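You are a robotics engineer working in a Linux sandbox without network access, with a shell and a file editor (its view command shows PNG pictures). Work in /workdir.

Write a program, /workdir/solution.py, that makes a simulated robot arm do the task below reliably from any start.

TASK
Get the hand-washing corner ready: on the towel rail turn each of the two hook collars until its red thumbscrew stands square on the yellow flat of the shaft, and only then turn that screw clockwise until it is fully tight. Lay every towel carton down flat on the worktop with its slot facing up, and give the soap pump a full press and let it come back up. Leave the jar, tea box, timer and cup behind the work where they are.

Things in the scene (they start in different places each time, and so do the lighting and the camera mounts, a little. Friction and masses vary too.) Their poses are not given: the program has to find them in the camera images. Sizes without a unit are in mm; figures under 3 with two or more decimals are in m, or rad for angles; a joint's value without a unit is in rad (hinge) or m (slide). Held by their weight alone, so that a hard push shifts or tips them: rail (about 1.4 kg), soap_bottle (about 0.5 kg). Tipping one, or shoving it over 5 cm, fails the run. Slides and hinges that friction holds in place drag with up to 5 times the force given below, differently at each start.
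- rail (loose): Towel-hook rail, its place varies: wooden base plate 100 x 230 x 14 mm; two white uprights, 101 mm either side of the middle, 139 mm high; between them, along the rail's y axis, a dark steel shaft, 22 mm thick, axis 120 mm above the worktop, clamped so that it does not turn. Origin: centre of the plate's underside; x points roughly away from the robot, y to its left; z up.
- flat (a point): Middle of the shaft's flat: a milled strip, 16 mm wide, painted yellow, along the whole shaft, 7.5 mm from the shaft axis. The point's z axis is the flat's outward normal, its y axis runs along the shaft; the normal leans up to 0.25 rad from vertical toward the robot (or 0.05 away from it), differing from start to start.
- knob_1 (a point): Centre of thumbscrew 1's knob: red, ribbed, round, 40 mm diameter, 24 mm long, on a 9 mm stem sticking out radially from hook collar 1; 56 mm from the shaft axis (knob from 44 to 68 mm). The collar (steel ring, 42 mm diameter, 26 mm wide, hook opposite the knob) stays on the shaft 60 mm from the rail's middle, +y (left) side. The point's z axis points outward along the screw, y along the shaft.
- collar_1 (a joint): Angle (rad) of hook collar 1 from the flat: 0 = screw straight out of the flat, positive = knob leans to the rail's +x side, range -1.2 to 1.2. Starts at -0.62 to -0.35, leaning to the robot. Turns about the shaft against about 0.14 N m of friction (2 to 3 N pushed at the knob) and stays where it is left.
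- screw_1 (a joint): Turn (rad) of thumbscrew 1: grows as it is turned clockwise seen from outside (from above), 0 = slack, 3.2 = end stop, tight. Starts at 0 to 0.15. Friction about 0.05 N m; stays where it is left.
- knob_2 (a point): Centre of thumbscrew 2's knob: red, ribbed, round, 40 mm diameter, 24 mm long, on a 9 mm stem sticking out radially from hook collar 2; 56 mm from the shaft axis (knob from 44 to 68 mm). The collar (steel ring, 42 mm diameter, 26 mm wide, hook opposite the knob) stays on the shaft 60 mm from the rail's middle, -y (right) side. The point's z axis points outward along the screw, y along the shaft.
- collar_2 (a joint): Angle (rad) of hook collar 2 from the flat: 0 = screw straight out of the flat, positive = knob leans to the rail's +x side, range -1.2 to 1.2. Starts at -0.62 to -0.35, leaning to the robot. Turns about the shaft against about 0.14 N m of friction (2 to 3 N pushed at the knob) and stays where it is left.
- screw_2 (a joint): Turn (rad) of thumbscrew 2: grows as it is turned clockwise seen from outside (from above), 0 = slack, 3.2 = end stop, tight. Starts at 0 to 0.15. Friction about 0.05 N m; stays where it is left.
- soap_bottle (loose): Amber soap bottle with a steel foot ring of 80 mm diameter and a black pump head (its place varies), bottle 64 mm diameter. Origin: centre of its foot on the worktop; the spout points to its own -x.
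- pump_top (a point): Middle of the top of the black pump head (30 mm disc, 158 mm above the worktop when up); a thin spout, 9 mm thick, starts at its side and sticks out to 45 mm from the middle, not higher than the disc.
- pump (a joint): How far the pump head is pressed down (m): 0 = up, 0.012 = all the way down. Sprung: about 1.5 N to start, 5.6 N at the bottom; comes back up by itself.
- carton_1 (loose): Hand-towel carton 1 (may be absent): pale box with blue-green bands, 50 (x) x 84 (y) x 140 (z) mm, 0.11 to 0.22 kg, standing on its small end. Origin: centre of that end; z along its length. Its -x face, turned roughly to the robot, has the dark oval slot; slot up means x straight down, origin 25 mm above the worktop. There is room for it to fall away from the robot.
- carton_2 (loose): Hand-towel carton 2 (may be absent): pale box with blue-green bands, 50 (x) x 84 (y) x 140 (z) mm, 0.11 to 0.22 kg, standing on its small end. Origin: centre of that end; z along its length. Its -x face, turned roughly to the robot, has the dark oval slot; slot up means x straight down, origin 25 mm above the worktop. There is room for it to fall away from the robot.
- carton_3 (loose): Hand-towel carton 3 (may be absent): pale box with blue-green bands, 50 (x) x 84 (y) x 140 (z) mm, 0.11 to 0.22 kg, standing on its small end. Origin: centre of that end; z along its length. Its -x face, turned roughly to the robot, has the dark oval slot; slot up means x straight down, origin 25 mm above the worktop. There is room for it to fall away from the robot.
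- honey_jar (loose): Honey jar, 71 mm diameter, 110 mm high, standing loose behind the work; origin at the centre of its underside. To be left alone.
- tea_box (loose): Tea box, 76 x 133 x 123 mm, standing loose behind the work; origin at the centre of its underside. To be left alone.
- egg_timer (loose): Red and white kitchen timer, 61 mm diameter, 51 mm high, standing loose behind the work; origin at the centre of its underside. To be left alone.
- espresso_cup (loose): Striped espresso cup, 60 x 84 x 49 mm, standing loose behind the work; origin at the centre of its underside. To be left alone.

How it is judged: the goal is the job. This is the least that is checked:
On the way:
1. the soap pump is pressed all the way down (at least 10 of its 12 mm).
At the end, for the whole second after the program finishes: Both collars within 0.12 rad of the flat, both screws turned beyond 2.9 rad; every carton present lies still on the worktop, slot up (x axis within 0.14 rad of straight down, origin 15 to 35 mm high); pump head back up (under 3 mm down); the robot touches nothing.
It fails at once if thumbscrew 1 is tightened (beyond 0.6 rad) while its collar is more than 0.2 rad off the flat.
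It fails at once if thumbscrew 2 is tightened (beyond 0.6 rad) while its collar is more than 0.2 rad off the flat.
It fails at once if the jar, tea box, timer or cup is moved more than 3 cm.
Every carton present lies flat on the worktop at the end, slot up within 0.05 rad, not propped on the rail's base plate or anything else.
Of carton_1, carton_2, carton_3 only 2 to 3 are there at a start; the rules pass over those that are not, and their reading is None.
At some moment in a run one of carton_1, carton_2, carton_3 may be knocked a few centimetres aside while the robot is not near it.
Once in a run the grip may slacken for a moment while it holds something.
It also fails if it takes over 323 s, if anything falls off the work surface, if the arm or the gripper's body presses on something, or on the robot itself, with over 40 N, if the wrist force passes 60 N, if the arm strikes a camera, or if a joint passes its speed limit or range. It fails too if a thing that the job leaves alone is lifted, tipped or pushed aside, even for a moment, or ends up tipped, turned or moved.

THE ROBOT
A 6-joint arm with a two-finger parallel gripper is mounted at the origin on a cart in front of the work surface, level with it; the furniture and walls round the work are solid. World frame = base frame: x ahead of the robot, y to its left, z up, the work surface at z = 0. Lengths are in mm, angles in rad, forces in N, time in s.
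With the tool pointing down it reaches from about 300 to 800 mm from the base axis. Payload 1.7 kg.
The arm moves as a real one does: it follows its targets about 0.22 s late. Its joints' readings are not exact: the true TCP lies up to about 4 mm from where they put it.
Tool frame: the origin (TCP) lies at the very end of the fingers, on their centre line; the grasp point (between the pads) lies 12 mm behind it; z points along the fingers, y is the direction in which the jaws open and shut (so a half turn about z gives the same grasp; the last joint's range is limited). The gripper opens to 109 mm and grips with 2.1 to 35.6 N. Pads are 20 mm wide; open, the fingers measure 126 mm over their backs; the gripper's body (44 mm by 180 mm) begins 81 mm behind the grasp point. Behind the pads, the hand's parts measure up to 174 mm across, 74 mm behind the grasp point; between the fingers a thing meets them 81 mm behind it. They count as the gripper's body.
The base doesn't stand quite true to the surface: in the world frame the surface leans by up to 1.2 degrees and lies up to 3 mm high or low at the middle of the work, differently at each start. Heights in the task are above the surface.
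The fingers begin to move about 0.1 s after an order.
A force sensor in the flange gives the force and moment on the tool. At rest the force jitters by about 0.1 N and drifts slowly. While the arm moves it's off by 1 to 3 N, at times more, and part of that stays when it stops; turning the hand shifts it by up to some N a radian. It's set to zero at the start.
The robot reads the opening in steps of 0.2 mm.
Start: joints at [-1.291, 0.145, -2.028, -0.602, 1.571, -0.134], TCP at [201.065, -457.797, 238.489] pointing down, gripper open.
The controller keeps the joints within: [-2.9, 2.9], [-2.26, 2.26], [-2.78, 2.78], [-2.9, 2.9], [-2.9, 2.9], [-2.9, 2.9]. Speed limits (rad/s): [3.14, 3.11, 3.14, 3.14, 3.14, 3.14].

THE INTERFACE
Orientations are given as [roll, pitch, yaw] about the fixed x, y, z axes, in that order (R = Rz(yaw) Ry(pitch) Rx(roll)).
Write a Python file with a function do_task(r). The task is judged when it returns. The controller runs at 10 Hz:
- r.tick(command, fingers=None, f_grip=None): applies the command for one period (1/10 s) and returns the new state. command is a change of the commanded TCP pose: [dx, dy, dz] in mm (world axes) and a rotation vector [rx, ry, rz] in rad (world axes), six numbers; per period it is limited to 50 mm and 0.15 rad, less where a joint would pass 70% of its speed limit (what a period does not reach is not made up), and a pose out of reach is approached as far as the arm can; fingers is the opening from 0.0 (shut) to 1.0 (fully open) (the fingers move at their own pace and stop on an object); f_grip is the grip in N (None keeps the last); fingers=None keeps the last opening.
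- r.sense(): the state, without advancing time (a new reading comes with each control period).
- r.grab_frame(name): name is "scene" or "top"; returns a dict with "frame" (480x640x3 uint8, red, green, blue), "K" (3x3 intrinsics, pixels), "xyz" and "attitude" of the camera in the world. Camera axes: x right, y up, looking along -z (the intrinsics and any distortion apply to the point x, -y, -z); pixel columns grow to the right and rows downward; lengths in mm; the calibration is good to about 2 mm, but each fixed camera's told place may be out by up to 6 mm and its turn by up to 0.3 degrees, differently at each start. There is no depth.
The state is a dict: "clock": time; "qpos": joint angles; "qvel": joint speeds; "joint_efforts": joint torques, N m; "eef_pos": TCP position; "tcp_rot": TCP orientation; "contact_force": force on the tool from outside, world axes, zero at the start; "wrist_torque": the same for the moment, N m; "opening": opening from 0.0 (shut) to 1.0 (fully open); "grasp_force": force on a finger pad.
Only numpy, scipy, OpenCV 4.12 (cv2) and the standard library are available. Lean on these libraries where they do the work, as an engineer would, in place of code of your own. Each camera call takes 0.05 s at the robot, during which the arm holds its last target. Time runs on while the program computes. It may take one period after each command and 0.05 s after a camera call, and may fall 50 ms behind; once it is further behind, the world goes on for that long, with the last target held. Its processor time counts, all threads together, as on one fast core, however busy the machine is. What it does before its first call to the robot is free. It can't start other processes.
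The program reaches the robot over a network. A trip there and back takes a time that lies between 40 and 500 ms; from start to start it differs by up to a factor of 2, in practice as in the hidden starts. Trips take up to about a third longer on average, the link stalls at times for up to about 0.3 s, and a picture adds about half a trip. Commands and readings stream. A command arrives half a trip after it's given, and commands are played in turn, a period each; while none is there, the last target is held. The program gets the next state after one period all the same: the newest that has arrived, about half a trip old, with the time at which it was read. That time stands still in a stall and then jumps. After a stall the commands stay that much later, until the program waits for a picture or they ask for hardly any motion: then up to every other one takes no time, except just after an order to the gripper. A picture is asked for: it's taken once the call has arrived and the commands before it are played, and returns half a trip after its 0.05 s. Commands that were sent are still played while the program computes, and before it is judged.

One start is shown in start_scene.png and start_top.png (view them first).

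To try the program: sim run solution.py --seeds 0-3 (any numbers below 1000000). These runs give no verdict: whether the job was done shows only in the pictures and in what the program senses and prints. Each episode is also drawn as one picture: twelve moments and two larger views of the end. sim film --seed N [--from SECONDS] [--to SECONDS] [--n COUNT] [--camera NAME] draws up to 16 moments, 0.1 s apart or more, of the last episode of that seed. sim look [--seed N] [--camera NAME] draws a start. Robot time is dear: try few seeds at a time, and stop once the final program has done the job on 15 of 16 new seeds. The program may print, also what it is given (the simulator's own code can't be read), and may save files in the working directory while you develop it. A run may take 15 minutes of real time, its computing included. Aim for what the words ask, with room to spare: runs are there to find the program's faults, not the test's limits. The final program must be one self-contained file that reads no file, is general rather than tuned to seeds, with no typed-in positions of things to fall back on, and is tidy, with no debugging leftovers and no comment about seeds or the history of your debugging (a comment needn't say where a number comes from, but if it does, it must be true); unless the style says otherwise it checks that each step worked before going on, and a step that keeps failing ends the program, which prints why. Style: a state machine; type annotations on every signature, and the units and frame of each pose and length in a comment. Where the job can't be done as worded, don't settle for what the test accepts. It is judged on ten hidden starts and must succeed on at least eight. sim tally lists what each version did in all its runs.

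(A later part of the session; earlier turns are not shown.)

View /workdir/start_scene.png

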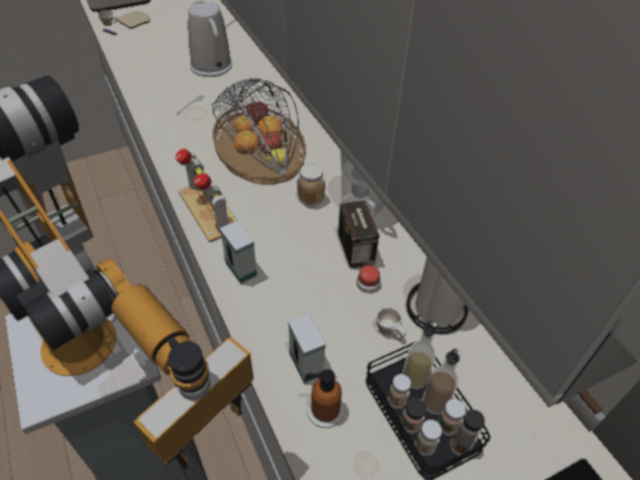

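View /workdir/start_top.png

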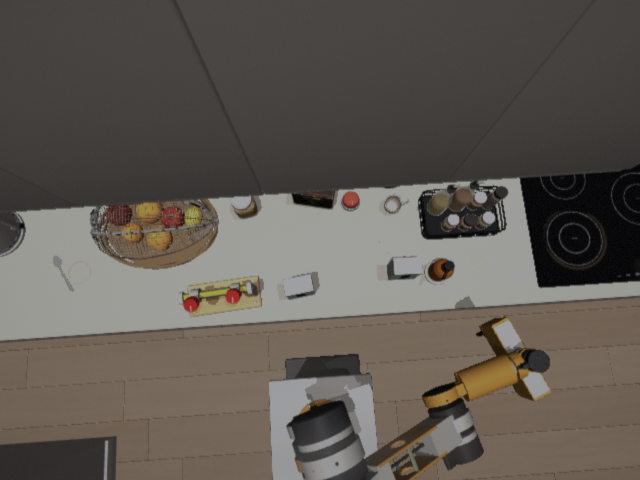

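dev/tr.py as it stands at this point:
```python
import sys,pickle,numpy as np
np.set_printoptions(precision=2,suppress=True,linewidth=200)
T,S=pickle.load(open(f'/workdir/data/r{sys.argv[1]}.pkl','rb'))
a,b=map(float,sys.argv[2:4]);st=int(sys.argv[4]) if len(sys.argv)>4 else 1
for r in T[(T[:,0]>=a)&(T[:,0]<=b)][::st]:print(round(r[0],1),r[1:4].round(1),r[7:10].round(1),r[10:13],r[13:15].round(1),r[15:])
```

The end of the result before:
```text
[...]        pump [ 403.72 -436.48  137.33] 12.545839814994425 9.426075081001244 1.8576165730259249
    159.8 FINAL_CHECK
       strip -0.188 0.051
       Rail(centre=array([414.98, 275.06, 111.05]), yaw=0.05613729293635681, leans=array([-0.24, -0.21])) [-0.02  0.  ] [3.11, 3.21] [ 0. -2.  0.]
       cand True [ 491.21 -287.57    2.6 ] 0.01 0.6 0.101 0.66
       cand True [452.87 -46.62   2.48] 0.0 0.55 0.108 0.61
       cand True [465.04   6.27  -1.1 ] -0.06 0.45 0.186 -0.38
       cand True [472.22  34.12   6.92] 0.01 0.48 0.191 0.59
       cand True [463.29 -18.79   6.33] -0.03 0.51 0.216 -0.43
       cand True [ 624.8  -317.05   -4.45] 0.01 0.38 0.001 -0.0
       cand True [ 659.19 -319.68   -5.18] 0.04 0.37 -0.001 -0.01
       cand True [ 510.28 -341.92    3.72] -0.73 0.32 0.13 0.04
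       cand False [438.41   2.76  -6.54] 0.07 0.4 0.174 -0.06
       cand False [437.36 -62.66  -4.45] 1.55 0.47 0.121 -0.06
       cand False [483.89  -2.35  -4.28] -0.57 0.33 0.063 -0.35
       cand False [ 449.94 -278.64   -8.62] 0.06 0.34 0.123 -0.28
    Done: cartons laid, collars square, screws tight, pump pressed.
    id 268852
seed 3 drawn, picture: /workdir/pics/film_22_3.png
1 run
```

```bash
cd /workdir; python3 dev/tr.py 268852 110 115.2 4;  python3 dev/tr.py 268852 115.3 119.5; python3 dev/tr.py 268852 136 139.5; python3 dev/tr.py 268852 35 41.5 2; python3 - <<'E'
import pickle,cv2,numpy as np
T,S=pickle.load(open('/workdir/data/r268852.pkl','rb'))
print([(round(s[0]),s[1]) for s in S])
t=[s[2]['frame'][170:340,150:500,::-1] for s in S if s[1]==0]
cv2.imwrite('/workdir/pics/a.png',cv2.resize(np.vstack([t[1],t[2],t[-1]]),None,fx=3,fy=3,interpolation=cv2.INTER_CUBIC))
E
```

View /workdir/pics/a.png

```text
110.0 [394.8 337.7 155.8] [ 1.6 -0.1 -0.3] [ 0.21 -0.52  0.07] [47.3  1.7] [ 0.62  0.43 -2.27 -1.32  1.48 -1.12]
110.4 [395.  337.8 156.2] [ 0.8 -2.   3.3] [-0.   -0.79  0.02] [39.9 20. ] [ 0.62  0.43 -2.27 -1.32  1.47 -1.12]
110.8 [395.  337.8 156.1] [ 1.8 -2.7  2.8] [-0.07 -0.96 -0.  ] [39.9 20. ] [ 0.62  0.43 -2.27 -1.32  1.47 -1.12]
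111.3 [395.  337.9 156.2] [ 1.6 -1.6  3.6] [-0.14 -0.82  0.01] [39.9 20. ] [ 0.62  0.43 -2.27 -1.32  1.47 -1.01]
111.6 [394.9 337.9 156.1] [ 0.4 -1.5  2.5] [-0.16 -0.56  0.03] [39.7 19.9] [ 0.62  0.43 -2.27 -1.32  1.47 -0.77]
112.1 [394.8 338.  156.1] [ 0.5 -1.5  2. ] [ 0.06 -0.39  0.08] [39.7 19.9] [ 0.62  0.43 -2.27 -1.32  1.47 -0.47]
112.3 [394.7 338.2 156.1] [ 0.8 -0.4  2.8] [ 0.28 -0.38  0.12] [39.7 19.8] [ 0.62  0.43 -2.27 -1.32  1.48 -0.27]
112.8 [394.6 338.2 156. ] [ 0.6 -0.4  0.3] [ 0.31 -0.38  0.13] [39.7 19.9] [ 0.62  0.43 -2.27 -1.32  1.48  0.06]
113.2 [394.5 338.3 156. ] [1.4 1.1 0.5] [ 0.52 -0.4   0.17] [39.7 20. ] [ 0.62  0.43 -2.27 -1.32  1.48  0.33]
113.7 [394.5 338.5 156.1] [1.7 1.1 2.6] [ 0.83 -0.46  0.25] [39.7 20. ] [ 0.62  0.43 -2.27 -1.32  1.48  0.63]
114.1 [394.4 338.6 156.1] [1.2 0.8 3. ] [ 0.84 -0.53  0.24] [39.7 20.1] [ 0.62  0.43 -2.27 -1.32  1.48  0.9 ]
114.4 [394.4 338.6 156.1] [1.7 1.  1.8] [ 0.94 -0.95  0.24] [39.7 20.1] [ 0.62  0.43 -2.27 -1.32  1.48  1.17]
114.8 [394.6 338.6 156.3] [3.8 0.4 1.9] [ 0.77 -1.32  0.2 ] [39.7 20.2] [ 0.62  0.43 -2.27 -1.32  1.48  1.44]
115.3 [394.7 338.6 156.3] [ 2.8 -1.8  4.4] [ 0.06 -1.04  0.04] [39.7 20.1] [ 0.62  0.43 -2.27 -1.32  1.48  1.75]
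115.4 [394.7 338.6 156.3] [ 2.6 -1.4  5.2] [ 0.08 -1.06  0.04] [39.7 20.1] [ 0.62  0.43 -2.27 -1.32  1.48  1.79]
115.5 [394.7 338.5 156.3] [ 2.4 -1.6  5.1] [ 0.07 -1.09  0.04] [39.7 20.1] [ 0.62  0.43 -2.27 -1.32  1.48  1.81]
115.6 [394.7 338.5 156.3] [ 2.4 -2.   5. ] [ 0.05 -1.11  0.04] [39.7 20.1] [ 0.62  0.43 -2.27 -1.32  1.48  1.82]
115.7 [394.7 338.5 156.3] [ 2.5 -2.4  4.8] [ 0.04 -1.12  0.03] [39.7 20.1] [ 0.62  0.43 -2.27 -1.32  1.48  1.83]
115.9 [394.7 338.5 156.3] [ 2.6 -2.2  5.1] [ 0.03 -1.13  0.04] [39.7 20.1] [ 0.62  0.43 -2.27 -1.32  1.48  1.83]
116.0 [394.7 338.5 156.3] [ 2.9 -2.2  5.4] [ 0.03 -1.14  0.03] [39.7 20.1] [ 0.62  0.43 -2.27 -1.32  1.48  1.84]
116.0 [394.7 338.5 156.3] [ 2.5 -2.   5.2] [ 0.02 -1.15  0.02] [39.7 20.1] [ 0.62  0.43 -2.27 -1.32  1.48  1.85]
116.2 [394.7 338.5 156.3] [ 2.2 -1.4  5.3] [ 0.02 -1.16  0.03] [39.7 20.1] [ 0.62  0.43 -2.27 -1.32  1.48  1.86]
116.3 [394.7 338.5 156.3] [ 2.  -2.   3.9] [-0.12 -0.86 -0.  ] [39.7 20.1] [ 0.62  0.43 -2.27 -1.32  1.48  1.87]
116.4 [394.7 338.5 156.3] [ 2.  -1.3  3.8] [-0.11 -0.9  -0.  ] [39.7 20.1] [ 0.62  0.43 -2.27 -1.32  1.48  1.88]
116.4 [394.7 338.5 156.3] [ 2.1 -2.5  4. ] [-0.12 -0.9  -0.  ] [39.7 20.1] [ 0.62  0.43 -2.27 -1.32  1.48  1.89]
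116.6 [394.7 338.5 156.3] [ 2.2 -2.6  4.4] [-0.13 -0.92  0.01] [39.7 20.1] [ 0.62  0.43 -2.27 -1.32  1.48  1.9 ]
116.6 [394.7 338.5 156.3] [ 1.5 -1.9  4.5] [-0.13 -0.91 -0.01] [39.7 20.1] [ 0.62  0.43 -2.27 -1.32  1.48  1.91]
116.8 [394.7 338.4 156.3] [ 3.5 -1.7  5.3] [-0.07 -1.11  0.01] [39.7 20.1] [ 0.62  0.43 -2.27 -1.32  1.48  1.92]
116.9 [394.7 338.5 156.2] [ 2.2 -1.7  4.7] [-0.08 -1.1   0.01] [39.7 20.1] [ 0.62  0.43 -2.27 -1.32  1.48  1.93]
116.9 [394.7 338.4 156.2] [ 3.3 -1.8  5.6] [-0.08 -1.13  0.02] [39.7 20.1] [ 0.62  0.43 -2.27 -1.32  1.48  1.94]
117.0 [394.7 338.4 156.3] [ 2.9 -1.3  5.6] [-0.09 -1.13 -0.01] [39.7 20.1] [ 0.62  0.43 -2.27 -1.32  1.48  1.95]
117.1 [394.7 338.5 156.2] [ 3.1 -2.3  5.9] [-0.11 -1.13 -0.  ] [39.7 20.1] [ 0.62  0.43 -2.27 -1.32  1.48  1.96]
117.2 [394.7 338.4 156.3] [ 3.1 -2.8  5.6] [-0.11 -1.13 -0.  ] [39.7 20.1] [ 0.62  0.43 -2.27 -1.32  1.48  1.97]
117.4 [394.7 338.4 156.2] [ 3.3 -2.3  5.8] [-0.11 -1.16 -0.  ] [39.7 20.1] [ 0.62  0.43 -2.27 -1.32  1.48  1.98]
117.4 [394.7 338.5 156.3] [ 3.3 -1.9  5.6] [-0.12 -1.15 -0.02] [39.7 20.1] [ 0.62  0.43 -2.27 -1.32  1.48  1.99]
117.6 [394.7 338.4 156.3] [ 3.5 -2.2  5.9] [-0.14 -1.17 -0.  ] [39.7 20.1] [ 0.62  0.43 -2.27 -1.32  1.48  2.01]
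117.7 [394.7 338.4 156.3] [ 3.5 -2.   6. ] [-0.16 -1.17 -0.01] [39.7 20.1] [ 0.62  0.43 -2.27 -1.32  1.48  2.02]
117.7 [394.7 338.4 156.3] [ 3.4 -2.3  5.5] [-0.15 -1.19 -0.02] [39.7 20.1] [ 0.62  0.43 -2.27 -1.32  1.48  2.03]
117.8 [394.7 338.5 156.3] [ 3.5 -3.1  5.9] [-0.17 -1.17 -0.02] [39.7 20.1] [ 0.62  0.43 -2.27 -1.32  1.48  2.04]
118.0 [394.7 338.4 156.3] [ 3.6 -2.3  5.7] [-0.17 -1.18 -0.01] [39.7 20.1] [ 0.62  0.43 -2.27 -1.32  1.48  2.05]
118.0 [394.7 338.4 156.3] [ 3.9 -2.2  5.8] [-0.18 -1.19 -0.01] [39.7 20.1] [ 0.62  0.43 -2.27 -1.32  1.48  2.05]
118.1 [394.7 338.4 156.2] [ 3.2 -2.9  5.3] [-0.2  -1.18 -0.03] [39.7 20.1] [ 0.62  0.43 -2.27 -1.32  1.48  2.07]
118.3 [394.7 338.4 156.3] [ 3.2 -2.6  5.1] [-0.19 -1.22  0.06] [39.7 20.1] [ 0.62  0.43 -2.27 -1.32  1.48  2.08]
118.3 [394.7 338.5 156.3] [ 1.9 -1.   6.7] [ 0.09 -0.97  0.25] [39.7 20.1] [ 0.62  0.43 -2.27 -1.32  1.48  2.09]
118.4 [394.7 338.5 156.3] [2.2 0.6 6. ] [ 0.27 -0.99  0.37] [39.7 20.1] [ 0.62  0.43 -2.27 -1.32  1.48  2.1 ]
118.5 [394.7 338.5 156.3] [2.3 0.3 6. ] [ 0.26 -0.97  0.37] [39.7 20.1] [ 0.62  0.43 -2.27 -1.32  1.48  2.11]
118.7 [394.7 338.5 156.2] [2.6 0.  6.3] [ 0.24 -1.02  0.38] [39.7 20.1] [ 0.62  0.43 -2.27 -1.32  1.48  2.12]
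118.8 [394.7 338.5 156.3] [2.1 0.1 7. ] [ 0.21 -1.01  0.36] [39.7 20.1] [ 0.62  0.43 -2.27 -1.32  1.48  2.13]
118.8 [394.7 338.5 156.3] [2.2 0.2 5.9] [ 0.21 -1.01  0.37] [39.7 20.1] [ 0.62  0.43 -2.27 -1.32  1.48  2.14]
118.9 [393.9 338.2 155. ] [ 1.2  0.1 -0.6] [-0.02  0.13  0.  ] [46.1  0. ] [ 0.62  0.43 -2.27 -1.32  1.48  2.14]
119.0 [393.8 338.1 155. ] [ 0.8 -0.2 -0.2] [-0.01  0.12  0.01] [55.8  0. ] [ 0.62  0.43 -2.27 -1.32  1.48  2.14]
119.2 [393.8 338.2 155. ] [ 1.1 -0.4 -0.6] [-0.02  0.12  0.01] [59.8  0. ] [ 0.62  0.43 -2.27 -1.32  1.48  2.15]
119.2 [393.8 338.2 155. ] [ 1.1 -0.2 -0.3] [-0.02  0.12  0.01] [60.  0.] [ 0.62  0.43 -2.27 -1.32  1.48  2.15]
119.4 [393.8 338.1 155. ] [ 1.  -0.2 -0.6] [-0.03  0.12  0.01] [60.  0.] [ 0.62  0.43 -2.27 -1.32  1.48  2.15]
119.4 [393.8 338.1 155. ] [ 0.7 -0.1 -0.5] [-0.01  0.12  0.01] [60.  0.] [ 0.62  0.43 -2.27 -1.32  1.48  2.15]
119.4 [393.8 338.1 155. ] [ 0.7 -0.1 -0.5] [-0.01  0.12  0.01] [60.  0.] [ 0.62  0.43 -2.27 -1.32  1.48  2.15]
136.0 [413.9 219.4 155.7] [ 0.4 -0.1 -1.3] [ 0.41 -0.39  0.2 ] [39.7 20.1] [ 0.36  0.36 -2.46 -1.46  1.53  1.48]
136.2 [413.9 219.5 155.7] [ 1.1 -0.2 -1. ] [ 0.4  -0.45  0.19] [39.7 20.1] [ 0.36  0.36 -2.46 -1.46  1.53  1.53]
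136.2 [413.9 219.5 155.7] [ 0.8  0.7 -0.9] [ 0.38 -0.43  0.19] [39.7 20.1] [ 0.36  0.36 -2.46 -1.46  1.53  1.55]
136.3 [413.9 219.5 155.7] [ 0.9  1.1 -1.7] [ 0.38 -0.47  0.19] [39.7 20.1] [ 0.36  0.36 -2.46 -1.46  1.53  1.56]
136.4 [413.9 219.5 155.7] [ 1.1  1.4 -0.8] [ 0.37 -0.52  0.19] [39.7 20.1] [ 0.36  0.36 -2.46 -1.46  1.53  1.58]
136.5 [413.9 219.5 155.7] [ 1.1  1.2 -0.6] [ 0.38 -0.52  0.2 ] [39.7 20.1] [ 0.36  0.36 -2.46 -1.46  1.53  1.58]
136.6 [413.9 219.4 155.7] [ 1.   1.1 -1.1] [ 0.42 -0.53  0.19] [39.7 20.1] [ 0.36  0.36 -2.46 -1.46  1.53  1.59]
136.8 [413.9 219.4 155.7] [ 1.2  1.2 -1. ] [ 0.46 -0.54  0.21] [39.7 20.1] [ 0.36  0.36 -2.46 -1.46  1.53  1.6 ]
136.9 [413.9 219.4 155.7] [ 1.1  1.3 -2.5] [ 0.49 -0.57  0.21] [39.7 20.1] [ 0.36  0.36 -2.46 -1.46  1.53  1.61]
137.0 [413.9 219.4 155.7] [ 0.7  1.  -1.8] [ 0.45 -0.51  0.2 ] [39.7 20.1] [ 0.36  0.36 -2.46 -1.46  1.53  1.62]
137.0 [413.9 219.4 155.7] [ 1.5  1.2 -1.5] [ 0.45 -0.54  0.22] [39.7 20.1] [ 0.36  0.36 -2.46 -1.46  1.53  1.63]
137.2 [413.9 219.4 155.7] [ 1.2  1.3 -1.6] [ 0.49 -0.55  0.2 ] [39.7 20.1] [ 0.36  0.36 -2.46 -1.46  1.53  1.64]
137.2 [413.9 219.4 155.7] [ 1.   0.8 -1.5] [ 0.48 -0.58  0.21] [39.7 20.1] [ 0.36  0.36 -2.46 -1.46  1.53  1.65]
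137.3 [413.9 219.4 155.7] [ 1.5  1.  -1.3] [ 0.47 -0.61  0.22] [39.7 20.1] [ 0.36  0.36 -2.46 -1.46  1.53  1.66]
137.4 [413.9 219.4 155.7] [ 1.4  1.1 -1.8] [ 0.46 -0.54  0.19] [39.7 20.1] [ 0.36  0.36 -2.46 -1.46  1.53  1.67]
137.6 [413.9 219.4 155.7] [ 0.7  0.7 -2.2] [ 0.43 -0.56  0.19] [39.7 20.1] [ 0.36  0.36 -2.46 -1.46  1.53  1.68]
137.6 [413.9 219.4 155.7] [ 1.1  1.1 -1.4] [ 0.43 -0.59  0.2 ] [39.7 20.1] [ 0.36  0.36 -2.46 -1.46  1.53  1.69]
137.7 [413.9 219.4 155.7] [ 1.1  1.3 -1.4] [ 0.46 -0.6   0.2 ] [39.7 20.1] [ 0.36  0.36 -2.46 -1.46  1.53  1.7 ]
137.8 [413.9 219.3 155.7] [ 1.3  1.1 -0.4] [ 0.46 -0.62  0.21] [39.7 20.1] [ 0.36  0.36 -2.46 -1.46  1.53  1.71]
137.9 [413.9 219.3 155.7] [1.5 1.  0. ] [ 0.44 -0.6   0.21] [39.7 20.1] [ 0.36  0.36 -2.46 -1.46  1.53  1.72]
138.0 [413.9 219.3 155.7] [ 1.1  1.1 -0.6] [ 0.43 -0.58  0.2 ] [39.7 20.1] [ 0.36  0.36 -2.46 -1.46  1.53  1.73]
138.2 [413.9 219.3 155.8] [ 1.   1.2 -3.7] [ 0.36 -0.31  0.19] [39.7 20.1] [ 0.36  0.36 -2.46 -1.46  1.53  1.74]
138.2 [413.9 219.3 155.8] [-0.6  1.1 -2.9] [ 0.32 -0.14  0.26] [39.7 20.1] [ 0.36  0.36 -2.46 -1.46  1.53  1.75]
138.3 [413.9 219.4 155.9] [-1.4  1.5 -2. ] [0.3  0.09 0.32] [39.7 20. ] [ 0.36  0.36 -2.46 -1.46  1.53  1.76]
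138.5 [413.9 219.3 155.9] [-1.7  1.7 -2.2] [0.3  0.1  0.33] [39.7 20. ] [ 0.36  0.36 -2.46 -1.46  1.53  1.78]
138.6 [413.8 219.3 155.9] [-2.1  0.9 -2.1] [0.26 0.13 0.32] [39.7 20. ] [ 0.36  0.36 -2.46 -1.46  1.53  1.78]
138.6 [413.8 219.3 155.9] [-1.3  1.4 -1.9] [0.26 0.1  0.32] [39.7 20. ] [ 0.36  0.36 -2.46 -1.46  1.53  1.79]
138.7 [413.8 219.3 155.9] [-1.2  1.4 -1.5] [0.24 0.08 0.32] [39.7 20. ] [ 0.36  0.36 -2.46 -1.46  1.53  1.8 ]
138.8 [413.8 219.3 155.9] [-0.8  0.9 -1.7] [0.23 0.07 0.34] [39.7 20. ] [ 0.36  0.36 -2.46 -1.46  1.53  1.81]
138.9 [413.8 219.3 155.9] [-1.7  0.4 -1.2] [0.22 0.05 0.31] [39.7 20. ] [ 0.36  0.36 -2.46 -1.46  1.53  1.82]
139.0 [413.9 219.2 155.8] [ 0.  -0.3 -0.2] [-0.03  0.13 -0.  ] [46.1  0. ] [ 0.36  0.36 -2.46 -1.46  1.53  1.83]
139.1 [414.  219.3 155.9] [-0.1 -0.2 -0.7] [-0.02  0.13  0.  ] [57.6  0. ] [ 0.36  0.36 -2.46 -1.46  1.53  1.83]
139.2 [414.  219.3 156. ] [ 0.1 -0.5 -0.5] [-0.01  0.13  0.01] [58.6  0. ] [ 0.36  0.36 -2.46 -1.46  1.53  1.83]
139.2 [414.  219.3 156. ] [ 0.1 -0.5 -0.5] [-0.01  0.13  0.01] [58.6  0. ] [ 0.36  0.36 -2.46 -1.46  1.53  1.83]
139.4 [414.  219.3 156. ] [ 0.2 -0.2 -0.6] [-0.02  0.13 -0.01] [60.  0.] [ 0.36  0.36 -2.46 -1.46  1.53  1.83]
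36.2 [ 201.1 -457.8  240. ] [ 0.4  0.2 -1.2] [ 0.01 -0.   -0.  ] [109.   0.] [-1.29  0.14 -2.03 -0.6   1.57 -0.13]
36.4 [ 201.1 -457.8  240. ] [ 0.5  0.1 -1. ] [ 0.01 -0.01 -0.  ] [108.3   0. ] [-1.29  0.14 -2.03 -0.6   1.57 -0.13]
36.6 [ 201.2 -456.3  241.8] [-1.3 -1.2  0. ] [-0.08  0.03 -0.  ] [79.  0.] [-1.29  0.13 -2.03 -0.6   1.57 -0.14]
36.8 [ 209.1 -425.3  239.5] [-1.7 -1.6 -0.9] [-0.04  0.03 -0.01] [70.2  0. ] [-1.26  0.08 -2.1  -0.6   1.57 -0.22]
37.0 [ 218.4 -395.8  240.4] [ 0.3 -0.5 -0.8] [-0.02 -0.   -0.01] [70.  0.] [-1.21  0.01 -2.16 -0.6   1.57 -0.3 ]
37.2 [ 239.9 -329.6  243.2] [ 0.3  0.5 -0.3] [ 0.05 -0.01  0.  ] [70.  0.] [-1.11 -0.12 -2.29 -0.6   1.57 -0.46]
37.4 [ 247.8 -301.9  243.6] [ 0.2 -1.6  0.3] [-0.03  0.02 -0.01] [70.  0.] [-1.06 -0.18 -2.33 -0.59  1.57 -0.52]
37.6 [ 260.5 -259.   242.4] [-1.7 -0.6 -0.4] [-0.01  0.02 -0.01] [70.  0.] [-0.97 -0.25 -2.38 -0.56  1.57 -0.6 ]
37.8 [ 280.8 -193.   243. ] [-0.9 -0.5 -0.5] [0.   0.02 0.  ] [70.  0.] [-0.8  -0.35 -2.44 -0.52  1.57 -0.69]
38.0 [ 296.4 -141.   243. ] [-0.6 -0.7 -0.2] [0.   0.03 0.  ] [70.  0.] [-0.65 -0.4  -2.46 -0.5   1.57 -0.74]
38.2 [310.6 -93.4 243.1] [-1.4 -0.6 -1. ] [-0.    0.03 -0.01] [70.  0.] [-0.5  -0.42 -2.47 -0.49  1.57 -0.78]
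38.4 [323.6 -33.1 239.8] [-3.  -0.1 -1.1] [-0.    0.04  0.  ] [70.  0.] [-0.31 -0.4  -2.47 -0.49  1.57 -0.82]
38.6 [340.7  25.1 240.2] [-1.9 -2.2  1. ] [-0.03  0.03 -0.  ] [70.  0.] [-0.12 -0.34 -2.44 -0.52  1.57 -0.87]
38.8 [355.8  76.7 240.5] [-2.9 -1.3 -1.1] [-0.02  0.04  0.01] [70.  0.] [ 0.03 -0.26 -2.39 -0.56  1.57 -0.93]
39.0 [373.1 135.1 240.9] [-3.2 -2.1  0.1] [-0.02  0.04  0.02] [70.  0.] [ 0.18 -0.15 -2.31 -0.59  1.57 -1.01]
39.2 [388.4 187.  241.2] [-1.1 -1.1 -1. ] [-0.03  0.03  0.01] [70.  0.] [ 0.29 -0.05 -2.22 -0.6   1.57 -1.1 ]
39.4 [404.3 240.6 241.5] [-2.2 -2.1  0.2] [0.01 0.02 0.02] [70.  0.] [ 0.39  0.06 -2.11 -0.6   1.57 -1.21]
39.6 [411.6 268.7 238. ] [-2.  -1.4  0.2] [0.01 0.04 0.02] [70.  0.] [ 0.44  0.12 -2.05 -0.6   1.57 -1.27]
39.8 [417.1 276.6 221.9] [-2.1 -1.1  0.3] [-0.01  0.01  0.01] [70.  0.] [ 0.45  0.18 -2.07 -0.68  1.57 -1.28]
40.0 [416.2 277.  189.9] [-2.6 -1.6 -1. ] [-0.02  0.02  0.01] [70.  0.] [ 0.45  0.24 -2.12 -0.79  1.57 -1.28]
40.2 [415.9 277.3 179.7] [-1.9 -1.7 -0.4] [-0.03  0.02  0.02] [70.  0.] [ 0.45  0.27 -2.14 -0.83  1.57 -1.28]
40.4 [415.3 277.7 177.6] [-1.7 -2.2 -0.8] [-0.03  0.03  0.01] [70.  0.] [ 0.46  0.27 -2.14 -0.84  1.57 -1.28]
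40.6 [415.  277.7 176.7] [-1.9 -2.3 -0.1] [-0.03  0.02  0.02] [70.  0.] [ 0.46  0.27 -2.14 -0.84  1.57 -1.28]
40.8 [415.1 277.8 174.1] [-2.2 -1.5  0.4] [-0.03  0.03  0.02] [70.  0.] [ 0.46  0.28 -2.14 -0.86  1.57 -1.28]
41.0 [414.9 277.7 163.2] [-1.4 -2.8  0.6] [-0.03  0.02  0.01] [70.  0.] [ 0.46  0.31 -2.16 -0.9   1.57 -1.28]
41.2 [414.7 277.7 148.3] [-0.9 -1.4 -0.6] [-0.02  0.02  0.  ] [70.  0.] [ 0.46  0.35 -2.18 -0.95  1.57 -1.28]
41.4 [414.8 277.7 131.1] [-1.9 -2.9 -1. ] [-0.04  0.02  0.01] [70.  0.] [ 0.46  0.4  -2.2  -1.02  1.57 -1.28]
[(0, 0), (0, 1), (5, 1), (13, 1), (20, 1), (30, 0), (30, 1), (33, 0), (33, 1), (98, 0), (98, 1), (162, 0), (162, 1)]
```

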